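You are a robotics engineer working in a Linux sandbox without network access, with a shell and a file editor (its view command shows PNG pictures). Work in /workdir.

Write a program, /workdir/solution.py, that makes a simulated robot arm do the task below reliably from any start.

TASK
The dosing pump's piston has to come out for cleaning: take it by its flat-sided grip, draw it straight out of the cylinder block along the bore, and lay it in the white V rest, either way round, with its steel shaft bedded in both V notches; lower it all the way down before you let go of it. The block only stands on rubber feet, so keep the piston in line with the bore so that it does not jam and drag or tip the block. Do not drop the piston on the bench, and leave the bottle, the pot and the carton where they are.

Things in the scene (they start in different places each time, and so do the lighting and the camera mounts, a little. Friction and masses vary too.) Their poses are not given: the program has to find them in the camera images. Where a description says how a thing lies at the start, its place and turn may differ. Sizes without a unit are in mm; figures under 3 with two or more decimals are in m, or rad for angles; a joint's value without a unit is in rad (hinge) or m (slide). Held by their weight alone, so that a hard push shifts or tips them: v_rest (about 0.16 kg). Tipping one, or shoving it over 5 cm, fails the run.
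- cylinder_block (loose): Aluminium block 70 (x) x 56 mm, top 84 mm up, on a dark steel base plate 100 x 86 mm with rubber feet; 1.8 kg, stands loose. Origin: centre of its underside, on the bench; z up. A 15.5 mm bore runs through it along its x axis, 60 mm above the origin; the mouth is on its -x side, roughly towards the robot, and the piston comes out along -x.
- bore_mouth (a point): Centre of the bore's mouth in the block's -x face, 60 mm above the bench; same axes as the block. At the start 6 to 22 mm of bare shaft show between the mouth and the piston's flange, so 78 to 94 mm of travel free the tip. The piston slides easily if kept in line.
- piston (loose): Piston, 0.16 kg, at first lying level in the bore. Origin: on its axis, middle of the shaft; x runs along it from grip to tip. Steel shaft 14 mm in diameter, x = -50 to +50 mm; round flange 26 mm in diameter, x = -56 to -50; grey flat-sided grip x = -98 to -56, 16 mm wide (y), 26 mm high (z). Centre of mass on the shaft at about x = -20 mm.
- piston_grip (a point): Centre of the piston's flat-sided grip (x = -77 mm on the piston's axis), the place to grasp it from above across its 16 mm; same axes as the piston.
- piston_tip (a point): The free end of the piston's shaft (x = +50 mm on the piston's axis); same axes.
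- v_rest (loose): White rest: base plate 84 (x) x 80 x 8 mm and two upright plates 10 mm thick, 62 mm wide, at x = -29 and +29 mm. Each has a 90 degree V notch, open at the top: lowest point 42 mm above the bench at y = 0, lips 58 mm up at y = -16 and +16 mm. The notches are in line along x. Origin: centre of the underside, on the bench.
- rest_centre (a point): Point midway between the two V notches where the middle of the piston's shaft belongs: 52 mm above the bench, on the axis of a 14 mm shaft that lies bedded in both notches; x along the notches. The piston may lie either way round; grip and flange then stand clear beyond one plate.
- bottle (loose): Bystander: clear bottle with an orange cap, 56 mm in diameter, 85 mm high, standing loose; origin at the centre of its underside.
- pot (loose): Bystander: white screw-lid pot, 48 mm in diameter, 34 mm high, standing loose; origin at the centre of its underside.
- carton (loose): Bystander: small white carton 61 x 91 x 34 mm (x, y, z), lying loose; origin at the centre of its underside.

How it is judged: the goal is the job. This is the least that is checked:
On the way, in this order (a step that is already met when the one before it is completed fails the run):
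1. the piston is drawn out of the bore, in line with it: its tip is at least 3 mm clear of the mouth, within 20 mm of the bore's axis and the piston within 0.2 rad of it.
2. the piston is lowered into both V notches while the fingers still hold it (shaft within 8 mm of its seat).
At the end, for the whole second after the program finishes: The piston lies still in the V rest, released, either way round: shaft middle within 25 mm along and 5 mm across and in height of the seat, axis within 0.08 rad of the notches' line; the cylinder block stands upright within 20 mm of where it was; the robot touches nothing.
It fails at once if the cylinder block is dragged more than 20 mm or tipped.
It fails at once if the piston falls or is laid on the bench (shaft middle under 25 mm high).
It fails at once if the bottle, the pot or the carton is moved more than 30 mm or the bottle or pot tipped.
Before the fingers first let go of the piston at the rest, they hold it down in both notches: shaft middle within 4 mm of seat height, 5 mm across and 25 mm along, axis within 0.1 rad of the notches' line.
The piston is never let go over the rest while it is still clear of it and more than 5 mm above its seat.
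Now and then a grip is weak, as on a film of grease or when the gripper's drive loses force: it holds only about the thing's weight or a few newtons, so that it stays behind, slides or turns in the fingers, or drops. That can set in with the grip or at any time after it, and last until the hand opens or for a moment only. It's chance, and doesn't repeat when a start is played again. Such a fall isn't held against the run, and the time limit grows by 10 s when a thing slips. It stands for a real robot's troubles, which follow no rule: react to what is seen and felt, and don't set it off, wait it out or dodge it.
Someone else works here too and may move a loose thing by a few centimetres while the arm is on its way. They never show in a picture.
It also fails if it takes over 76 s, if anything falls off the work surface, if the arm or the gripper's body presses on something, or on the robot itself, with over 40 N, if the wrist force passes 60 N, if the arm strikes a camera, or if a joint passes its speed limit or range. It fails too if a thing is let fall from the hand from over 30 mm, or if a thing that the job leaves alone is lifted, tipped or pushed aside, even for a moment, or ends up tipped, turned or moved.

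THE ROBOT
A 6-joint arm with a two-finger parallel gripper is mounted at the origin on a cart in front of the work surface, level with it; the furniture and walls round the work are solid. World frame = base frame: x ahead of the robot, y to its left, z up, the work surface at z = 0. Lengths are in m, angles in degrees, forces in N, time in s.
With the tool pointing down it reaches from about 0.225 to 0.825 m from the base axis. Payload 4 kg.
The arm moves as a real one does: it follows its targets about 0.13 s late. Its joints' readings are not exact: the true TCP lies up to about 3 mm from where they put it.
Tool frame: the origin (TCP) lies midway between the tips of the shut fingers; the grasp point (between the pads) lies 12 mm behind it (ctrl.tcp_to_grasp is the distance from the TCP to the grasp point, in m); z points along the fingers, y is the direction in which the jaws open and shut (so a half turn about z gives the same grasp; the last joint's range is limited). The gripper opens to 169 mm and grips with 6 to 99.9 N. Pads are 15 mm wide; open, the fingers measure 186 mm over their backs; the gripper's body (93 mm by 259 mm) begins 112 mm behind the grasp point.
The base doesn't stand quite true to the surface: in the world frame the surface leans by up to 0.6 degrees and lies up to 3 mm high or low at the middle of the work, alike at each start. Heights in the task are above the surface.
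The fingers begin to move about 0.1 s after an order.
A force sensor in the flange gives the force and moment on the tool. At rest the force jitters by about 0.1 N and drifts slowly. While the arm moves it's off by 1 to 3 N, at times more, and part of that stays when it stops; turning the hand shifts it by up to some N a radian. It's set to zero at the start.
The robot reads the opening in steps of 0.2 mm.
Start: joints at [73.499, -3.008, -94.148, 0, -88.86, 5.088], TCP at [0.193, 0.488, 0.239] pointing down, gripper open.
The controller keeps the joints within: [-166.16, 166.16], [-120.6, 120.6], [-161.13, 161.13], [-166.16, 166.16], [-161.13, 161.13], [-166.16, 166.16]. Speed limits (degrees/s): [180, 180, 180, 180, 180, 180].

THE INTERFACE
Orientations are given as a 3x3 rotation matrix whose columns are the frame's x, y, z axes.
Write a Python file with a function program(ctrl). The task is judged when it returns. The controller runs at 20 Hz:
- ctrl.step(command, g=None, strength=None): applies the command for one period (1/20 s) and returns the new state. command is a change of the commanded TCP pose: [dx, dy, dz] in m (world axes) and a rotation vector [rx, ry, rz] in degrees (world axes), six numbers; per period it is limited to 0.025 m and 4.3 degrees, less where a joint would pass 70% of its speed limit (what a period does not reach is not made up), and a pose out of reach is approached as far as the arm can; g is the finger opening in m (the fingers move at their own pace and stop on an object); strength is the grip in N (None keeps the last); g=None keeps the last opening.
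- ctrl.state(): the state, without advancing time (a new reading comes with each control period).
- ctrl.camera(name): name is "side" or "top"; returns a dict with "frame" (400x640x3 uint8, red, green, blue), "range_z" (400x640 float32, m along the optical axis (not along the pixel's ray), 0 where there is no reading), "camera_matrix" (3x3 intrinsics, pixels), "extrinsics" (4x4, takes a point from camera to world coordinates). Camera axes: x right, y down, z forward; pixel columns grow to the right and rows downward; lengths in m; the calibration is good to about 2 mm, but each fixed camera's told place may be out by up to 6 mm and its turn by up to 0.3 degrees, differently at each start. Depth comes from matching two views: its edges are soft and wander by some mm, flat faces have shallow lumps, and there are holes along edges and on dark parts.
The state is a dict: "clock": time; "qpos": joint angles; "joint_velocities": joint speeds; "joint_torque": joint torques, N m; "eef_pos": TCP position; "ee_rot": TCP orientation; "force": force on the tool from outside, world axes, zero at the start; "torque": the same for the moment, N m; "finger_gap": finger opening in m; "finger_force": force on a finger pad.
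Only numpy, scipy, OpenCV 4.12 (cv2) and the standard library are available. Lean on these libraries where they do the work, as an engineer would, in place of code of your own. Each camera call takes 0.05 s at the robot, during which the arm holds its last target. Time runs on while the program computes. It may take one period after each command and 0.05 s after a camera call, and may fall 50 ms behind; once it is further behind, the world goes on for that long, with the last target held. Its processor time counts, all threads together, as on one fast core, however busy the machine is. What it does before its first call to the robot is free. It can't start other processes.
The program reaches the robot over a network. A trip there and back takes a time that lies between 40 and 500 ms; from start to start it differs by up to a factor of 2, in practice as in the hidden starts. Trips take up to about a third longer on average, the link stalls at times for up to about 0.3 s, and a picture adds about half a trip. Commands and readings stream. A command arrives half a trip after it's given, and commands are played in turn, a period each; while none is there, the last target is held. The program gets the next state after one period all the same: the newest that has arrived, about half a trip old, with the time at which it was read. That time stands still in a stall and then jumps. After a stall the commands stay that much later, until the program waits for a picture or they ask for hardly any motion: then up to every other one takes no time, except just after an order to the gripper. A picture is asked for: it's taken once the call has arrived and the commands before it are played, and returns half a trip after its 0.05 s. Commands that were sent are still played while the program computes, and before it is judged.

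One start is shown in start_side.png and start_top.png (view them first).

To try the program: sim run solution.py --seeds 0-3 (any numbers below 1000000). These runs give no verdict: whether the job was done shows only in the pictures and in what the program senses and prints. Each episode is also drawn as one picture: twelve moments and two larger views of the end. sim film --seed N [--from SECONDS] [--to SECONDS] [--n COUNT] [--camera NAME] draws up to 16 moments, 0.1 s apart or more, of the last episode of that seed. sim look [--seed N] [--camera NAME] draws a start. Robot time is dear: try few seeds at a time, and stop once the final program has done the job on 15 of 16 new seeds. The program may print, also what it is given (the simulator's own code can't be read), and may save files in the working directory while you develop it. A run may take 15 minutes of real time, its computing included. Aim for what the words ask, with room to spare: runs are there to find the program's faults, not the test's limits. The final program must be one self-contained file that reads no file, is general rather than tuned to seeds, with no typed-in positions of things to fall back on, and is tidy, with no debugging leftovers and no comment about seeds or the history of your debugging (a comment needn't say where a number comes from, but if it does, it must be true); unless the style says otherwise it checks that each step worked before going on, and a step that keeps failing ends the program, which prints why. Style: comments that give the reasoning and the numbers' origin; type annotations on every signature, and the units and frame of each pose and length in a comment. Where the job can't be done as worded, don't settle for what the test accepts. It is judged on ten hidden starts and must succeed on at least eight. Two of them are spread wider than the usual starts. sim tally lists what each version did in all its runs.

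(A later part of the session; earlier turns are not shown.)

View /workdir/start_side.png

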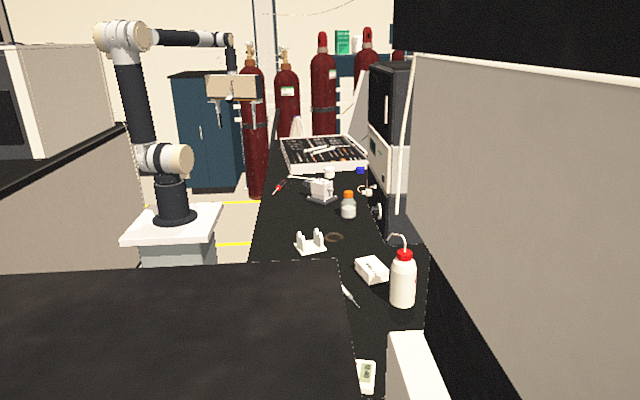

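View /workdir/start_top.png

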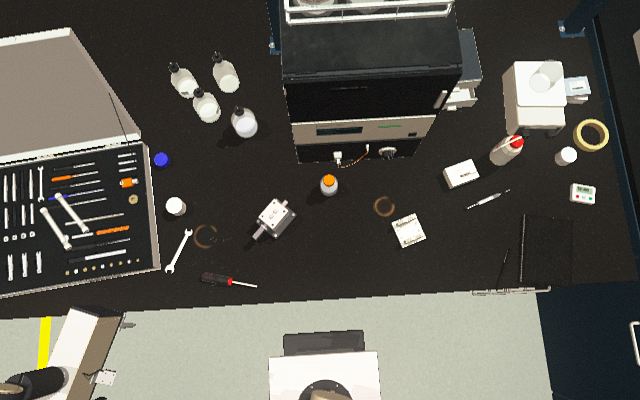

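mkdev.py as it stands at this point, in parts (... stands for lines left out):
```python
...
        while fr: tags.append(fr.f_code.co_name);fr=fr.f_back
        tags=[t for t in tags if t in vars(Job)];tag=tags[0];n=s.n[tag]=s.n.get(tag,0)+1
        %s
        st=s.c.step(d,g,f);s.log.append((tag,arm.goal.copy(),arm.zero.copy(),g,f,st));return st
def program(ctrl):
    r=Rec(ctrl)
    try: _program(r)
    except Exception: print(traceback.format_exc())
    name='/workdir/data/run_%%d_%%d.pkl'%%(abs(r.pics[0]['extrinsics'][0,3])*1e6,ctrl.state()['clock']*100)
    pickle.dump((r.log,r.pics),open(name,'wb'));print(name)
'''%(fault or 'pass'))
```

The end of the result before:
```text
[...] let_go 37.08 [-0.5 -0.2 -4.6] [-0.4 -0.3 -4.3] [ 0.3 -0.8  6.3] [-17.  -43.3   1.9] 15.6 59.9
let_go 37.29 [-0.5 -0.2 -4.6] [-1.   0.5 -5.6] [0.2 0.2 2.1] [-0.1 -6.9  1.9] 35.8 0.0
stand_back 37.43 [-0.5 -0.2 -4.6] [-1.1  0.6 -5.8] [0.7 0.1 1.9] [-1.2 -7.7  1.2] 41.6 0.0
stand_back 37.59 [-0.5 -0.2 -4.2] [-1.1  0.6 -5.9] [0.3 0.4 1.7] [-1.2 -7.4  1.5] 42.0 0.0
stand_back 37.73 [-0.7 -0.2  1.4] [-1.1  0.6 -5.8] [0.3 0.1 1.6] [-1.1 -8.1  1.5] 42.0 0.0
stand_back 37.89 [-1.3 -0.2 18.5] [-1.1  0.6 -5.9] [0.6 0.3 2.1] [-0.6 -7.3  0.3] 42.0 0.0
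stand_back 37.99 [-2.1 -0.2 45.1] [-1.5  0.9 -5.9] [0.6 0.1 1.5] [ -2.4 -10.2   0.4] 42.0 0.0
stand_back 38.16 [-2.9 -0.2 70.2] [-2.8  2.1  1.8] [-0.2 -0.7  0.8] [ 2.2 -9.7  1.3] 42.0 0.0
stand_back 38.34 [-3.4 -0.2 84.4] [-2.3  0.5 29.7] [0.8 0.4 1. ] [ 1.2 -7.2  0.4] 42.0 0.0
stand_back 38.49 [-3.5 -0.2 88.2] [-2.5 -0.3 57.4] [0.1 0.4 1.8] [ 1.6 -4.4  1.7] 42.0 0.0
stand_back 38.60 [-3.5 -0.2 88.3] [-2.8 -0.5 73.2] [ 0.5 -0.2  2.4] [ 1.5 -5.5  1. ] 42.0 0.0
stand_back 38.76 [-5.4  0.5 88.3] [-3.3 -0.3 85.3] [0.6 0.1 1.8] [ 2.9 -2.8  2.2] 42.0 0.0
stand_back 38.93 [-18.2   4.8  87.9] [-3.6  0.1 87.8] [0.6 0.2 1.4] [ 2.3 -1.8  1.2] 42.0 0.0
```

```bash
cd /workdir; python3 - <<'E'
s=open('solution.py').read()
def rep(a,b):
    global s
    assert s.count(a)==1,(s.count(a),a); s=s.replace(a,b)
s=s[:s.index("# ---------------------------------------------------------------------------- the job")]
rep('''    def __init__(self, shot: dict[str, Array], shift: Array) -> None:''','''    def __init__(self, shot: dict[str, Array], shift: Any = 0.0) -> None:''')
rep('''    def hidden(self, points: Array, by: float = 0.07) -> Array:
        """Which world points have something more than `by` (m) in front of them."""
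        return sample(self.nearest, self.project(points), 0) < self.depth(points) - by
''','''    def hidden(self, points: Array, by: float = 0.07, margin: int = 0) -> Array:
        """Which world points have something over `by` (m) in front, or `margin` pixels off."""
        nearest = cv2.erode(self.nearest, np.ones((2 * margin + 1, 2 * margin + 1), np.uint8))
        return sample(nearest, self.project(points), 0) < self.depth(points) - by
''')
rep('''    def outline(self''','''    def shift_in(self, later: View, solids: Solids) -> Optional[Array]:
        """By how many pixels the solids (world) have moved in a later view, if it shows them."""
        mask = np.zeros(self.grey.shape, np.uint8)
        for solid in solids:
            corners = np.round(self.project(solid)).astype(np.int32)
            cv2.fillConvexPoly(mask, cv2.convexHull(corners), 1)
        mask = cv2.dilate(mask, np.ones((3, 3), np.uint8))
        left, top, width, height = cv2.boundingRect(mask)
        patch = np.s_[top:top + height, left:left + width]
        # Compare fine detail only, which the arm's shadow changes least.
        was, now = (v.grey - cv2.GaussianBlur(v.grey, (0, 0), 2) for v in (self, later))
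        reach = 16  # pixels, about 6 cm
        around = np.pad(now, reach)[top:top + height + 2 * reach, left:left + width + 2 * reach]
        likeness = cv2.matchTemplate(around, was[patch], cv2.TM_CCORR_NORMED, mask=mask[patch])
        _, best, _, at = cv2.minMaxLoc(np.nan_to_num(likeness, posinf=0))
        return np.array(at) - reach if best > 0.55 else None

    def outline(self''')
rep('''        keep[keep] = ~view.hidden(cloud[keep], 0.11)  # blurred edges of tall things
''','''        keep[keep] = ~view.hidden(cloud[keep], 0.11, 2)  # blurred edges of tall things
''')
rep('''        self.heights = np.where(view.hidden(self.ground, 0.12),
                                np.maximum(self.heights, fresh), fresh)
''','''        fresh = cv2.morphologyEx(fresh, cv2.MORPH_CLOSE, np.ones((3, 3), np.uint8))  # fill holes
        self.heights = np.where(view.hidden(self.ground, 0.12, 2), self.heights, fresh)
''')
rep('''    def search(self, grid''','''    def along(self, frame: Array, xs: Array) -> Array:
        """Heights (m) on the map under points on a frame's x axis (m)."""
        return self.lookup(self.heights, apply(frame, np.outer(xs, [1, 0, 0])))

    def search(self, grid''')
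rep('''        self.state = ctrl.state()
        self.goal = self.hand()''','''        self.state = ctrl.state()
        self.offset = np.zeros(3)  # m, world: where the top camera sees the hand, less as read
        self.goal = self.hand()''')
rep('''self.state["ee_rot"], self.state["eef_pos"]
''','''self.state["ee_rot"], self.state["eef_pos"] + self.offset
''')
rep('''    def tare(self) -> None:''','''    def tare(self) -> None:''')
s+='''# ---------------------------------------------------------------------------- the job

class Job:
    """The steps of the job, and what has been learnt about the scene."""

    def __init__(self, ctrl: Any) -> None:
        self.arm = Arm(ctrl)
        self.first = View(self.arm.picture("top"))  # the arm covers nothing yet
        self.bench = Bench(self.first)
        self.side_shift = np.zeros(3)  # m, world: makes the side camera agree with the top one
        self.block = self.search_block()  # world x, y (m) and yaw
        self.rest = np.zeros(3)  # likewise; its x axis points away from the robot
        self.bare = 0.0  # m of shaft showing between mouth and flange
        self.held = pose(x=-GRIP_X)  # piston in the hand's frame
        self.drawn = False  # the piston has left the bore
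        self.laid = False  # it was bedded in the notches when last let go

    def say(self, text: str) -> None:
        """Report progress."""
        print(f"{self.arm.state['clock']:5.1f} s  {text}")

    # ------------------------------------------------------------------ seeing

    def look(self) -> View:
        """A side view, once the arm has come to rest."""
        self.arm.wait(0.3)
        return View(self.arm.picture("side"), self.side_shift)

    def calibrate_arm(self, top: View) -> bool:
        """Make the arm's readings agree with where a top view shows the hand.

        Camera and joints together may be 15 mm out, and by several mm more at one end of
        the bench than at the other, so this is done both at the block and at the rest.
        """
        arm = self.arm
        hand = arm.hand()
        # The wrist stands out to the left, so it is the face's right end that shows.
        local = apply(np.linalg.inv(hand), top.cloud()) - [0, -0.09, HAND_TOP]
        patch = local[np.all(np.abs(local) < [0.02, 0.02, 0.025], axis=1)]
        if len(patch) < 50:
            return False
        rise = float(np.median(patch[:, 2]))
        slide, match = top.fit(lambda p: placed(pose(*p, rise) @ hand, HAND_FACE), [0, 0], 7)
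        self.say(f"hand seen {np.round(1000 * np.r_[slide, rise], 1)} mm off (match {match:.2f})")
        if match < 0.25 or np.linalg.norm(slide) > 0.018:
            return False
        arm.offset = arm.offset + [*slide, rise]
        # Also take the goal from the reading: at the start the two differ by some mm.
        arm.goal = arm.hand()
        return True

    def survey(self) -> tuple[View, View]:
        """Take a side and a top view; renew map, rest and both calibrations from them.

        In this order, whatever is moved after the top view differs from the side view too.
        """
        side = self.look()
        self.arm.wait(0.2)
        top = View(self.arm.picture("top"))
        self.bench.update(top)
        if not self.calibrate_arm(top):
            raise Setback("the top camera does not show the hand where it should be")
        self.find_rest(top)
        solids, across = placed(self.bench.frame(*self.rest), REST), side.axes[:, :2]
        slide, match = side.fit(lambda p: placed(pose(*(across @ p)), solids), [0, 0], 5)
        self.say(f"side {np.round(1000 * slide, 1)} {match:.2f}")
        if match < 0.45:
            raise Setback("the side camera does not show the rest where the top one does")
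        self.side_shift = self.side_shift - across @ slide
        side.place = side.place - across @ slide
        return side, top

    def search_block(self) -> Array:
        """The block's rough world (x, y, yaw); the piston shows which end has the mouth."""
        solids = BLOCK + BLOCK_BASE + placed(piston_in_bore(0.014), SHAFT + GRIP)
        spot, misfit = self.bench.search(self.bench.heights, solids, np.radians(range(-84, 85, 12)))
        if misfit > 0.45:
            raise GiveUp("cannot find the cylinder block")
        return spot

    def find_block(self, top: View) -> Array:
        """Measure the block in a top view; returns the pose of the piston in it."""
        def model(p: Array) -> Solids:
            return placed(self.bench.frame(*p[:3]),
                          BLOCK_TOP + placed(piston_in_bore(p[3]), GRIP_TOP))

        spot, _ = top.fit(lambda p: placed(self.bench.frame(*p), BLOCK_TOP), self.search_block())
        # Follow the piston's ridge on the map out from the mouth to the end of the grip,
        # which is 48 mm behind the flange's face and looks 2 mm longer still.
        out = np.arange(0.03, 0.15, 0.002)
        ridge = self.bench.along(self.bench.frame(*spot), -out - BLOCK_LENGTH / 2)
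        end = out[np.argmax(np.cumsum(ridge - 0.035))]
        values, match = top.fit(model, [*spot, end - 0.05], 3)
        if match < 0.6 or not -0.002 < values[3] < 0.09:
            raise Setback(f"no clear view of the piston in the block (match {match:.2f})")
        self.block, self.bare = values[:3], float(values[3])
        self.say(f"block at {np.round(1000 * values[:2])} mm, {np.degrees(values[2]):.1f} deg,"
                 f" {1000 * self.bare:.0f} mm of shaft showing (match {match:.2f})")
        return self.bench.frame(*self.block) @ piston_in_bore(self.bare)

    def rest_model(self, spot: Array) -> Solids:
        """The rest's solids (world) when it stands at world (x, y, yaw)."""
        return placed(self.bench.frame(*spot), REST)

    def find_rest(self, top: View) -> None:
        """Measure the rest in a top view, searching anew unless it is where it was."""
        spot, match = top.fit(self.rest_model, self.rest) if self.rest.any() else (self.rest, 0.0)
        if match < 0.85:
            rough, _ = self.bench.search(self.bench.heights, REST, np.radians(range(-84, 90, 12)))
            spot, match = max((spot, match), top.fit(self.rest_model, rough), key=lambda f: f[1])
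        if match < 0.65:  # the carton, the next most like it, gets 0.5
            raise Setback(f"no clear view of the V rest (match {match:.2f})")
        self.rest = spot
        self.say(f"rest at {np.round(1000 * spot[:2])} mm, {np.degrees(spot[2]):.1f} deg"
                 f" (match {match:.2f})")

    def follow_rest(self, before: View, was: Array, now: View) -> None:
        """Keep track of the rest, surveyed at world (x, y, yaw) `was`, in side views.

        With the hand near it the wrist hides it from the top camera.
        """
        pixels = before.shift_in(now, self.rest_model(was))
        if pixels is None:
            raise Setback("lost sight of the rest")
        if not pixels.any():
            return
        middle = apply(self.bench.frame(*was), [0, 0, 0.025])
        target = before.project(middle) + pixels
        moved = least_squares(lambda d: now.project(middle + [*d, 0]) - target, [0, 0]).x
        spot, match = now.fit(self.rest_model, was + [*moved, 0], 2)
        if match < 0.5:
            raise Setback("the rest has been moved, and the side view of it is poor")
        if np.linalg.norm(spot[:2] - self.rest[:2]) > 0.004:
            self.rest = spot
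            self.say(f"the rest has been moved to {np.round(1000 * spot[:2])} mm,"
                     f" {np.degrees(spot[2]):.1f} deg (match {match:.2f})")

    def find_held(self, side: View) -> float:
        """Check how the piston sits in the fingers; returns its droop (rad) from level.

        The jaws leave it free only to turn about their axis and to slide in their plane.
        Shadows on the shaft can fake a degree or 2 mm, so lesser changes are ignored.
        """
        hand = self.arm.hand()

        def stripes(held: Array, xs: Array) -> tuple[Array, Array]:
            """Brightness along the piston's axis, and by how much it beats both sides."""
            points = apply(hand @ held, [[[x, 0, z] for x in xs] for z in (0, -0.013, 0.013)])
            grey = sample(side.grey, side.project(points))
            return grey[0], grey[0] - grey[1:].max(axis=0)

        def likeness(turn: float) -> float:
            """How much a turned shaft looks like one: a bright line at the right depth."""
            held, xs = pose(pitch=turn) @ self.held, np.linspace(-0.035, 0.045, 20)
            grey, ridge = stripes(held, xs)
            points = apply(hand @ held, np.outer(xs, [1, 0, 0]))
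            near = np.abs(sample(side.nearest, side.project(points), 0) - side.depth(points)) < 0.04
            return float(np.mean(near * (grey > 100) * (0.3 + np.clip(ridge / 40, 0, 1))))

        def changed(p: Array) -> Array:
            """The hold after a turn (rad) about the grasp point and a shift (m) across."""
            return pose(pitch=p[0]) @ self.held @ pose(z=p[1])

        turns = np.radians(np.arange(-12, 101, 2)) - numbers(self.held)[4]
        turn = max(turns, key=likeness)
        if likeness(turn) < max(1.4 * likeness(0.0), 0.3):
            turn = 0.0
        change, match = side.fit(lambda p: placed(hand @ changed(p), SHAFT[:1]), [turn, 0], 3)
        self.say(f"held: coarse {np.degrees(turn):.0f} {likeness(turn):.2f} fine {np.degrees(change[0]):.1f} {change[1]*1000:.1f} {match:.2f}")
        if match > 0.7 and (abs(change[0]) > 0.04 or abs(change[1] - 0.077 * change[0]) > 0.003):
            self.held = changed(change)
        elif match <= 0.7 and abs(turn) > 0.1:
            self.held = changed(np.array([turn, 0]))

        # The tip is where the bright line ends and even ground follows.
        xs = np.arange(0.026, 0.090, 0.002)
        grey, ridge = stripes(self.held, xs)
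        fall = (grey[1:-7] - grey[7:-1]) * (ridge[:-8] > 25) * (np.abs(ridge[8:]) < 15)
        if fall.max() > 40:
            slid = np.average(xs[4:-4], weights=np.clip(fall - 0.7 * fall.max(), 0, None)) - 0.05
            self.say(f"slid {slid*1000:.1f}")
            if abs(slid) > 0.005:
                self.held = self.held @ pose(x=slid)
        return float(numbers(hand @ self.held)[4])

    def find_in_rest(self, top: View) -> Optional[Array]:
        """The piston's pose if a top view shows it lying in the rest."""
        seat = self.seat()
        # Blurred depth shows shaft and grip at well over half their height, or else the
        # base plate and the bench.
        shaft = np.median(self.bench.along(seat, np.linspace(-0.012, 0.012, 7)))
        grip = np.median(self.bench.along(seat, np.linspace(-0.08, -0.06, 7)))
        self.say(f"in rest? {shaft:.3f} {grip:.3f}")
        if shaft < 0.022 or grip < 0.04:
            return None
        slide, match = top.fit(lambda p: placed(seat @ pose(*p), GRIP_TOP), [0, 0], 6)
        return seat @ pose(x=slide[0]) if match > 0.5 else seat

    def find_fallen(self, top: View) -> Array:
        """The pose of the piston on the bench, from a top view."""
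        # Tools lie about that are as long and as low, but they were there from the start.
        pixels = top.project(self.bench.ground + [0, 0, 0.012])
        new = sample(top.grey, pixels) - sample(self.first.grey, pixels) > 30
        new &= ~top.hidden(self.bench.ground)
        grid = (new * np.clip(self.bench.heights + 0.004, 0.012, 0.028)).astype(np.float32)
        # It rests on flange and tip, whose radii differ by 6 mm over 103 mm.
        lying = pose(z=0.010, pitch=0.058)
        spot, misfit = self.bench.search(grid, placed(lying, SHAFT + GRIP),
                                         np.radians(range(-180, 180, 10)))
        values, match = top.fit(
            lambda p: placed(self.bench.frame(*p) @ lying, SHAFT + [rod((-98, -56), 10)]), spot)
        self.say(f"fallen {np.round(values*[1000,1000,57.3],1)} {misfit:.2f} {match:.2f}")
        if misfit > 0.7 or match < 0.4:
            raise Setback("cannot find the piston on the bench")
        return self.bench.frame(*values) @ lying

    def seat(self) -> Array:
        """Pose of the piston bedded in the rest with its grip towards the robot."""
        return self.bench.frame(*self.rest) @ pose(z=NOTCH[1] + SHAFT_RADIUS * np.sqrt(2))

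    # ------------------------------------------------------------------ taking hold

    def stand_back(self) -> None:
        """Take the hand up and to where the top camera sees both it and the bench."""
        arm = self.arm
        x, y, z, yaw = numbers(arm.goal)[:4]
        high = 0.15 + (self.hang() if arm.holding else 0.0)
        if z < high - 0.02:
            arm.move([pose(x, y, high, yaw)], 0.15)
        # On the left the wrist hides least. 0.2 m short of the block does not hide that; a
        # fallen piston needs the whole bench in view, a held one the bench beneath it.
        ahead = 0.34 if arm.holding else 0.27 if self.drawn else max(self.block[0] - 0.2, 0.33)
        arm.move([pose(ahead, np.clip(self.block[1], 0.2, 0.3), high)], 0.3)

    def grasp(self, piston: Array, unmoved: Callable[[], bool]) -> None:
        """Close the fingers on the grip of a piston at this pose, without shoving it."""
        arm = self.arm
        grip = piston @ pose(x=GRIP_X)
        # The fingertips reach 12 mm below the grasp point; keep them 5 mm off the bench.
        hand = grip @ pose(z=max(0.0, 0.017 - float(self.bench.height(grip[:3, 3]))))
        above = pose(z=0.112 - float(self.bench.height(hand[:3, 3]))) @ hand
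        arm.move([above], 0.25)  # fingertips 15 mm above block and bottle
        if not unmoved():
            raise Setback("the block has been moved")
        arm.tare()
        for goal in arm.route([hand], 0.07):
            arm.step(goal)
            if arm.load()[2] > 5:
                raise Setback("the fingers met something on the way down")
        opening = 0.034 if self.drawn else 0.028  # m; a fallen piston may lie 26 mm wide
        arm.step(arm.goal, opening)
        arm.tare()

        # Close at 5 mm/s a side, pausing while one finger pushes, until both bear.
        for _ in range(round(7 / PERIOD)):
            push = arm.load()[1]
            if abs(push) < 2:
                opening = max(opening - 0.01 * PERIOD, 0.0)
            arm.step(arm.goal @ pose(y=2 * arm.give(push)), opening)
            if arm.state["finger_force"] > EASED / 2 and abs(push) < 2 or opening == 0:
                break
        # The joints have about 1 mm of play, which the closing fingers take up at no force.
        # Make that the goal, or the arm would pull back against the bore once it moves.
        played = apply(np.linalg.inv(arm.goal), arm.hand()[:3, 3])[1]
        arm.step(arm.goal @ pose(y=played), 0.0, FIRM)
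        for _ in range(round((arm.lag() + 1.5) / PERIOD)):
            arm.step(arm.goal @ pose(y=arm.give(arm.load()[1])))
            if arm.state["finger_force"] > 0.8 * FIRM:
                break
        gap, squeeze = arm.state["finger_gap"], arm.state["finger_force"]
        self.say(f"gripped: gap {1000 * gap:.1f} mm, {squeeze:.0f} N,"
                 f" {1000 * apply(np.linalg.inv(hand), arm.hand()[:3, 3])[1]:+.1f} mm aside")
        if not 0.014 < gap < (0.032 if self.drawn else 0.018) or squeeze < FIRM / 2:
            raise Setback("the fingers have no proper hold of the grip")
        self.held = np.linalg.inv(hand) @ piston
        arm.holding = True

    def let_go(self) -> None:
        """Open the fingers and see that they have."""
        arm = self.arm
        arm.holding = False
        arm.step(arm.goal, OPENING, EASED)
        for _ in range(round(3 / PERIOD)):
            arm.step(arm.goal)
            if abs(arm.state["finger_gap"] - OPENING) < 0.004:
                return
        raise GiveUp("the fingers do not open")

    # ------------------------------------------------------------------ drawing out

    def slide(self, length: float) -> None:
        """Move the piston along the bore (m; out is negative), keeping it in line by feel."""
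        arm = self.arm
        left, speed = abs(length), 0.0
        for _ in range(round((left / 0.03 + 6) / PERIOD)):
            force = arm.load()
            # The block slides at some 10 N. Slow down from 3 N of drag or side load, and
            # ease back beyond 6 N, while the hand goes on giving way.
            strain = max(-np.sign(length) * force[0], abs(force[1]), abs(force[2] + 0.8))
            limit = min(0.035 * np.clip((6 - strain) / 3, -0.1, 1), np.sqrt(0.15 * left))
            speed = min(speed + 0.1 * PERIOD, limit)
            advance = min(speed * PERIOD, left)
            left -= advance
            # The hand may carry any share of the piston's 1.6 N, give or take 1 N of error.
            arm.step(arm.goal @ pose(np.sign(length) * advance, arm.give(force[1]),
                                     arm.give(force[2], -2.6, 0.8)))
            if left <= 0:
                return
        raise Setback("the piston jams in the bore")

    def grip_bears(self) -> bool:
        """Whether the grip will carry the piston, tried while the bore still backs it up.

        Raised a little, a firmly held shaft meets the roof of the bore; in a weak grip it
        only turns between the pads, its tip stays down and the hand feels about 1 N.
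        """
        arm = self.arm
        arm.settle()
        start, base = arm.goal, arm.hand()[2, 3]
        recent, rise, bears = [arm.load()[2]] * 3, 0.0, False
        while not bears and rise < 0.009 and arm.hand()[2, 3] - base < 0.004:
            rise += 0.001 * PERIOD / arm.lag()
            arm.step(start @ pose(z=rise))
            recent = recent[1:] + [arm.load()[2]]
            bears = np.mean(recent) < -3.0
        self.say(f"tug {bears} {rise*1000:.1f} {(arm.hand()[2, 3] - base)*1000:.1f} {np.mean(recent):.1f}")
        for left in np.linspace(rise, 0, 6):
            arm.step(start @ pose(z=left))
        return bool(bears)

    def draw(self) -> None:
        """Draw the held piston out along the bore."""
        arm = self.arm
        # Level it, should it sag, and lift it to the middle of the bore's play.
        lies = piston_in_bore(self.bare)
        in_line = pose(x=lies[0, 3], z=BORE_HEIGHT)
        arm.move([arm.goal @ self.held @ np.linalg.inv(lies) @ in_line
                  @ np.linalg.inv(self.held)], 0.01)
        inside = min(0.022, SHAFT_LENGTH - self.bare)  # m left in the bore to try the grip
        self.slide(self.bare + inside - SHAFT_LENGTH)
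        if not self.grip_bears():
            # Back in far enough to lie safely. It can have stayed behind by 28 mm at most
            # (half the grip and half a pad), so the flange does not reach the block.
            self.slide(SHAFT_LENGTH - inside - 0.035)
            arm.settle()
            raise Setback("the grip is too weak to carry the piston")
        # For the same reason go 30 mm past the mouth, if the bench is clear that far.
        behind = arm.goal @ pose(x=-inside - 0.03)
        free = self.tallest([behind], -0.021, 0.0) < 0.035
        self.slide(-inside - (0.03 if free else 0.012))
        self.drawn = True

    # ------------------------------------------------------------------ carrying

    def tallest(self, hands: Sequence[Array], back: float, ahead: float) -> float:
        """Height (m) of the tallest thing within 20 mm of a stretch of the hands' x axes."""
        disc = cv2.getStructuringElement(cv2.MORPH_ELLIPSE, (11, 11))
        line = np.outer(np.linspace(back, ahead, 16), [1, 0, 0])
        points = np.array([apply(hand, line) for hand in hands])
        return float(self.bench.lookup(cv2.dilate(self.bench.heights, disc), points).max())

    def forget_piston(self, piston: Array) -> None:
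        """Wipe the piston at this pose off the map, so that it is no obstacle to itself."""
        local = apply(np.linalg.inv(piston), self.bench.ground)
        end = 0.06 if self.drawn else self.bare - SHAFT_LENGTH / 2  # the tip, or the mouth
        own = (np.abs(local[..., 1]) < 0.025) & (local[..., 0] > -0.115) & (local[..., 0] < end)
        self.bench.heights[own] = 0

    def hang(self) -> float:
        """How far (m) the held piston's tip hangs below the grasp point."""
        return max(0.0, -float(apply(self.held, [SHAFT_LENGTH / 2, 0, 0])[2]))

    def carry(self) -> None:
        """Bring the piston parallel to the rest, just short of it or just beside it.

        The way leads low and on the robot's side of whatever stands between, so that a
        piston that droops or falls meets only bare bench.
        """
        arm, bench = self.arm, self.bench
        rest = bench.frame(*self.rest)
        here, over = numbers(arm.goal), numbers(rest @ pose(x=GRIP_X))
        xs, ys = bench.ground[..., 0], bench.ground[..., 1]
        between = ((bench.heights > 0.03) & (np.hypot(xs - rest[0, 3], ys - rest[1, 3]) > 0.065)
                   & (ys > min(here[1], over[1]) - 0.03) & (ys < max(here[1], over[1]) + 0.03))
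        # World x of the hand on the way; from 0.29 m the piston is still over the bench.
        lane = max(xs[between].min(initial=1.0) - GRIP_TO_TIP - 0.03, 0.29)
        short = np.clip((over[0] - lane) / np.cos(over[3]), 0, 0.11)  # 0.11 m clears the base
        aside = 0.0 if short == 0.11 else np.copysign(0.075, here[1] - over[1])
        there = numbers(rest @ pose(GRIP_X - short, aside))
        flat = [bench.frame(x, spot[1], spot[3]) for x, spot in (
            (here[0], here), (min(here[0], lane), here), (min(there[0], lane), there),
            (there[0], there))]
        # Should something stand in that way after all, go over it.
        onward = [rest @ pose(GRIP_X - short), rest @ pose(GRIP_X)]
        tallest = self.tallest(arm.route(flat + onward, 0.3), -0.021, GRIP_TO_TIP - 0.02)
        height = max(CARRY_HEIGHT, tallest + 0.025 if tallest > 0.065 else 0.0)
        self.say(f"carry lane {lane:.3f} short {short:.3f} tallest {tallest:.3f} height {height:.3f}")
        stops = [frame @ pose(z=height) for frame in flat]
        arm.move(stops[:1], 0.12)
        arm.move(stops[1:], 0.18)

    # ------------------------------------------------------------------ laying down

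    def on_arc(self, droop: float) -> Array:
        """Hand pose at which a piston drooping this far (rad) lies in the far notch.

        At no droop it is bedded in both. Coming down along this arc is all but vertical
        for a level piston, and lets the notch turn a drooping one level again.
        """
        # The shaft's axis clears the notch's lowest point by r * sqrt(2) when it is level
        # and by r when it hangs straight down.
        clear = SHAFT_RADIUS * np.sqrt(1 + np.cos(droop) ** 2)
        rest = self.bench.frame(*self.rest)
        piston = rest @ pose(NOTCH[0], 0, NOTCH[1], pitch=droop) @ pose(x=-NOTCH[0], z=clear)
        # A slight tilt in the fingers is made up for by the hand, leaving the tip 0.01 rad
        # low: the far notch then bears first, and the pads flex until the near one does.
        tilt = numbers(self.held)[4]
        hand = rest @ pose(pitch=0.01 - tilt if tilt < 0.1 else 0.0)
        hand[:3, 3] = apply(piston, np.linalg.inv(self.held)[:3, 3])
        return hand

    def line_up(self, before: View, was: Array) -> float:
        """Bring the piston over the rest, surveyed at `was` (x, y, yaw) in the view `before`.

        Looks after every move, until a look calls for none. Returns the droop (rad) at which
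        the hand then stands on the arc.
        """
        arm = self.arm
        start = 0.3  # puts the hand at the carrying height
        for _ in range(7):
            side = self.look()
            self.follow_rest(before, was, side)
            droop = self.find_held(side)
            off = apply(np.linalg.inv(self.on_arc(start)), arm.goal[:3, 3])
            # Even if it has just drooped: up to `start` the shaft is in or over the notch.
            if np.linalg.norm(off[:2]) < 0.004 and droop < start + 0.05:
                if abs(off[2]) > 0.001:
                    arm.move([self.on_arc(start)], 0.08)
                return start
            level = self.seat()[2, 3] + 0.03 + self.hang()  # for the tip to clear the lips
            if droop > 0.1:
                self.say(f"the piston droops by {np.degrees(droop):.0f} deg")
                start = min(droop + 0.2, 1.62)
                arm.step(arm.goal, None, EASED)  # so that the light rest can turn it back
            if arm.goal[2, 3] < level - 0.008:
                arm.move([pose(z=level - arm.goal[2, 3]) @ arm.goal], 0.08)
                continue
            # Sideways onto the notches' line first, then along it.
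            over = self.on_arc(start)
            over = pose(z=max(level, arm.goal[2, 3], over[2, 3]) - over[2, 3]) @ over
            arm.move([over @ pose(x=apply(np.linalg.inv(over), arm.goal[:3, 3])[0]), over], 0.14)
        raise Setback("cannot line the piston up with the rest")

    def lower(self, droop: float) -> bool:
        """Come down the arc from this droop (rad); returns whether the shaft is bedded."""
        arm = self.arm
        arm.tare()
        radius = NOTCH[0] - GRIP_X  # m, from the far notch to the grasp point
        seat = self.on_arc(0.0)
        aside = calm = press = above = 0.0
        recent, eased = [0.0] * 3, False
        for _ in range(round(14 / PERIOD)):
            force = arm.load()
            recent = recent[1:] + [force[2]]
            press = float(np.mean(recent))
            above = float(arm.hand()[2, 3] - seat[2, 3])
            # Meeting the rest early means that the tip hangs low. Then ease the grip, so that
            # the piston can turn until it lies in the near notch too, which takes about 3 N.
            early = above > 0.003
            strength = EASED if early and press > 2.2 and not eased else None
            eased = eased or strength is not None
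            wanted = 7.0 if early else 3.5
            # Slow to 1 mm a lag for the last 3 mm, so that the force overshoots by 5 N at most.
            speed = np.clip(2.0 * (droop * radius - 0.003), 0.001 / arm.lag(), 0.04)
            speed *= np.clip((wanted + 1 - press) / 2, -1, 1)
            # A weak grip cannot press: it would lever the tip out of the far notch instead.
            bottom = above < -0.003 or droop * radius < -0.006
            if not bottom:
                droop -= speed * PERIOD / radius
            aside += arm.give(force[1])
            arm.step(self.on_arc(droop) @ pose(y=aside), None, strength)
            steady = (press > wanted - 0.7 or bottom) and abs(force[1]) < 1.5
            calm = calm + PERIOD if steady else 0.0
            if calm > arm.lag():
                break
        self.say(f"lowered: {press:.1f} N, {1000 * above:+.1f} mm from the expected height,"
                 f" {1000 * aside:+.1f} mm aside")
        # On the lips it would stop 13 mm high; and the rest must bear most of its weight.
        return calm > arm.lag() and above < 0.004 and press > 1.0

    def lies_in_rest(self) -> bool:
        """Whether a side view shows the released piston, grip and all, at seat height."""
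        side = self.look()
        points = apply(self.seat(), np.outer(np.linspace(-0.09, 0.03, 25), [1, 0, 0]))
        near = np.abs(sample(side.nearest, side.project(points), 0) - side.depth(points)) < 0.04
        self.say(f"lies {near.mean():.2f}")
        return bool(near.mean() > 0.85)

    # ------------------------------------------------------------------ the whole

    def attempt(self) -> None:
        """Survey the bench and do what is left of the job."""
        arm = self.arm
        self.stand_back()
        side, top = self.survey()
        surveyed = self.rest
        if not self.drawn:
            piston = self.find_block(top)
            self.forget_piston(piston)
            block = placed(self.bench.frame(*self.block), BLOCK)
            # One pixel is 4 mm across the line of sight and 10 mm along it.
            self.grasp(piston, lambda: np.array_equal(side.shift_in(self.look(), block), [0, 0]))
            self.draw()
            droop = self.find_held(self.look())
            self.say(f"the piston is out, {np.degrees(droop):.0f} deg from level")
        elif not arm.holding:
            piston = self.find_in_rest(top)
            if piston is not None and self.laid:
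                return
            self.laid = False
            piston = self.find_fallen(top) if piston is None else piston
            self.forget_piston(piston)
            self.grasp(piston, lambda: True)
        self.carry()
        arm.settle()
        self.calibrate_arm(View(arm.picture("top")))  # failing that, the last one stands
        if not self.lower(self.line_up(side, surveyed)):
            arm.step(arm.goal, None, FIRM)
            raise Setback("the piston does not bed in the notches")
        self.let_go()
        self.laid = True
        arm.move([pose(z=0.07) @ arm.goal], 0.12)
        if not self.lies_in_rest():
            raise Setback("the side camera does not show the piston in the rest")

    def run(self) -> None:
        """Try until the job is done, or has gone wrong too often."""
        self.arm.step(self.arm.goal, OPENING, EASED)
        for _ in range(5):
            try:
                self.attempt()
                self.say("done: the piston lies in the rest")
                return
            except Setback as trouble:
                self.say(str(trouble))
                if not (self.arm.holding and self.drawn):  # else only the fingers bear it
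                    self.let_go()
        raise GiveUp("five attempts have failed")


def program(ctrl: Any) -> None:
    """Entry point."""
    try:
        Job(ctrl).run()
    except GiveUp as reason:
        print(f"stopped: {reason}")
'''
open('solution.py','w').write(s)
s=open('mkdev.py').read()
s=s.replace("    except Exception: print(traceback.format_exc())\n","    except BaseException: print(traceback.format_exc()[-900:])\n").replace("ctrl.state()['clock']*100","r.log[-1][5]['clock']*100")
s=s.replace("        st=s.c.step(d,g,f)","        if s.c.state()['clock']>74.5 and not hasattr(s,'saved'): s.saved=1;pickle.dump((s.log,s.pics),open('/workdir/data/late_%%d.pkl'%%(abs(s.pics[0]['extrinsics'][0,3])*1e6),'wb'))\n        st=s.c.step(d,g,f)")
open('mkdev.py','w').write(s)
E
cat > t6.py <<'E'
# replay recorded side pictures through find_held / follow_rest
from solution import *
import pickle,glob,types
for f in sorted(glob.glob('data/run*')):
    log,pics=pickle.load(open(f,'rb'));print(f)
    class C:
        tcp_to_grasp=.0115;i=0
        def state(s): return s.st
        def camera(s,n):
            while pics[s.i]['name']!=n: s.i+=1
            s.i+=1;s.st=pics[s.i-1]['state'];return pics[s.i-1]
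        def step(s,*a): return s.st
    c=C();c.st=pics[0]['state'];j=Job(c)
    if pics[1]['name']=='top': pics[1],pics[2]=pics[2],pics[1]
    side,top=j.survey();was=j.rest;j.find_block(top)
    for p in pics[3:]:
        j.arm.state=p['state']
        if p['name']=='side':
            v=View(p,j.side_shift)
            if p['state']['finger_gap']<.02:
                j.held=pose(x=.077);j.find_held(v)
                if not np.allclose(j.held,pose(x=.077)): print('      CHANGED',numbers(j.held).round(4))
            try: j.follow_rest(side,was,v)
            except Setback as e: print(e)
            j.look=lambda:v
            if p['state']['clock']>30 and p['state']['finger_gap']>.02: j.lies_in_rest()
        elif p['state']['finger_gap']<.02: j.calibrate_arm(View(p))
        elif p['state']['clock']>30: j.bench.update(View(p));j.find_in_rest(View(p))
E
python3 t6.py
```

```text
data/run_294146_5528.pkl
  4.3 s  hand seen [7.4 2.9 1.6] mm off (match 0.54)
  4.3 s  rest at [ 569. -245.] mm, -1.1 deg (match 0.98)
  4.3 s  side [-12.8  -2.4] 0.92
  4.3 s  block at [624.  16.] mm, -9.9 deg, 10 mm of shaft showing (match 0.82)
 21.6 s  held: coarse 0 1.30 fine 0.2 1.9 0.93
 21.6 s  slid -0.5
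 26.6 s  held: coarse 0 1.30 fine 0.2 0.8 0.93
 26.6 s  slid -4.0
 27.1 s  hand seen [-0.6  0.4 -1.7] mm off (match 0.56)
 29.6 s  held: coarse 0 1.27 fine -0.2 2.0 0.79
 29.6 s  slid 2.2
 29.6 s  the rest has been moved to [ 550. -257.] mm, 0.1 deg (match 0.91)
 34.1 s  held: coarse 0 1.30 fine 0.7 3.9 0.94
 34.1 s  slid 0.5
 34.6 s  hand seen [-0.2 -0.1  0.5] mm off (match 0.57)
 38.1 s  held: coarse 0 1.30 fine 1.8 4.7 0.83
 38.1 s  slid 8.4
      CHANGED [0.0854 0.     0.     0.     0.     0.    ]
 48.2 s  held: coarse 0 1.30 fine 1.8 4.2 0.86
 48.2 s  slid 8.8
      CHANGED [0.0858 0.     0.     0.     0.     0.    ]
lost sight of the rest
 54.6 s  held: coarse 0 1.28 fine 3.4 8.3 0.66
 54.6 s  slid 10.5
      CHANGED [0.0875 0.     0.     0.     0.     0.    ]
 55.1 s  hand seen [-0.4 -0.9  1.5] mm off (match 0.41)
data/run_295388_4645.pkl
  4.5 s  hand seen [ 0.  -1.7  1.8] mm off (match 0.58)
  4.5 s  rest at [ 439. -300.] mm, -15.1 deg (match 1.00)
  4.5 s  side [2.6 2.7] 0.86
  4.5 s  block at [592. 145.] mm, 3.1 deg, 8 mm of shaft showing (match 0.89)
 22.8 s  held: coarse 0 1.30 fine -0.7 -1.3 0.93
 22.8 s  slid 2.1
 28.4 s  held: coarse 0 0.86 fine 3.1 7.5 0.64
 28.4 s  slid 1.2
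 28.9 s  hand seen [-0.3  0.1 -0.5] mm off (match 0.47)
 31.5 s  held: coarse 0 1.30 fine -1.8 -1.0 0.92
 31.5 s  slid 0.9
 31.5 s  the rest has been moved to [ 449. -288.] mm, -13.9 deg (match 0.83)
 34.5 s  held: coarse 0 0.87 fine 3.4 8.4 0.68
 34.5 s  slid 1.1
 35.0 s  hand seen [0.  0.2 1. ] mm off (match 0.50)
 37.6 s  held: coarse 0 1.30 fine -1.6 -1.9 0.90
 37.6 s  slid 1.1
 46.4 s  in rest? 0.056 0.004
data/run_296559_4029.pkl
  4.0 s  hand seen [ 0.7  0.6 -2.6] mm off (match 0.59)
  4.0 s  rest at [ 587. -261.] mm, 17.3 deg (match 0.98)
  4.0 s  side [-2.1 -7.4] 0.93
  4.0 s  block at [591. 283.] mm, -12.7 deg, 10 mm of shaft showing (match 0.93)
 33.0 s  in rest? 0.012 0.004
 33.9 s  lies 0.44
 36.9 s  lies 0.44
 40.3 s  in rest? 0.010 0.006
data/run_304344_4105.pkl
  4.3 s  hand seen [-0.9 -0.5  5.3] mm off (match 0.59)
  4.3 s  rest at [514. -94.] mm, -25.4 deg (match 1.00)
  4.3 s  side [4.4 0.2] 0.90
  4.3 s  block at [657. 152.] mm, -13.1 deg, 5 mm of shaft showing (match 0.93)
 23.4 s  held: coarse 0 1.05 fine -0.7 -1.4 0.93
 23.4 s  slid 2.9
 27.6 s  hand seen [ 1.2 -1.6  0.5] mm off (match 0.54)
 28.4 s  held: coarse 0 1.30 fine 0.1 -0.3 0.93
 28.4 s  slid 2.2
 30.8 s  held: coarse 0 1.30 fine 0.5 0.7 0.93
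 30.8 s  slid 0.8
 41.0 s  in rest? 0.055 0.067
data/run_309191_6809.pkl
  4.3 s  hand seen [0.2 0.9 3.6] mm off (match 0.57)
  4.3 s  rest at [ 526. -302.] mm, 18.6 deg (match 0.97)
  4.3 s  side [-0.8 -4.8] 0.89
  4.3 s  block at [637. 207.] mm, -6.6 deg, 14 mm of shaft showing (match 0.93)
 21.6 s  held: coarse 0 1.30 fine 0.3 0.5 0.91
 21.6 s  slid -1.3
 29.1 s  held: coarse 0 1.30 fine -1.0 -1.9 0.97
 29.1 s  slid 2.3
 29.6 s  hand seen [-0.3  3.4 -2.8] mm off (match 0.44)
 32.1 s  held: coarse 0 1.30 fine -1.2 -1.3 0.89
 32.1 s  slid 2.3
 40.6 s  in rest? 0.047 0.057
 43.1 s  lies 1.00
 43.5 s  in rest? 0.051 0.062
 55.4 s  held: coarse 0 1.30 fine 2.6 0.8 0.83
 55.4 s  slid -1.3
      CHANGED [ 0.077   0.     -0.0027  0.      0.0449  0.    ]
 55.4 s  the rest has been moved to [ 522. -292.] mm, 20.8 deg (match 0.87)
 55.9 s  hand seen [0.2 0.3 0.5] mm off (match 0.42)
 58.4 s  held: coarse 0 1.25 fine 2.3 0.0 0.82
      CHANGED [ 0.0769  0.     -0.0031  0.      0.04    0.    ]
 68.1 s  in rest? 0.047 0.056
```

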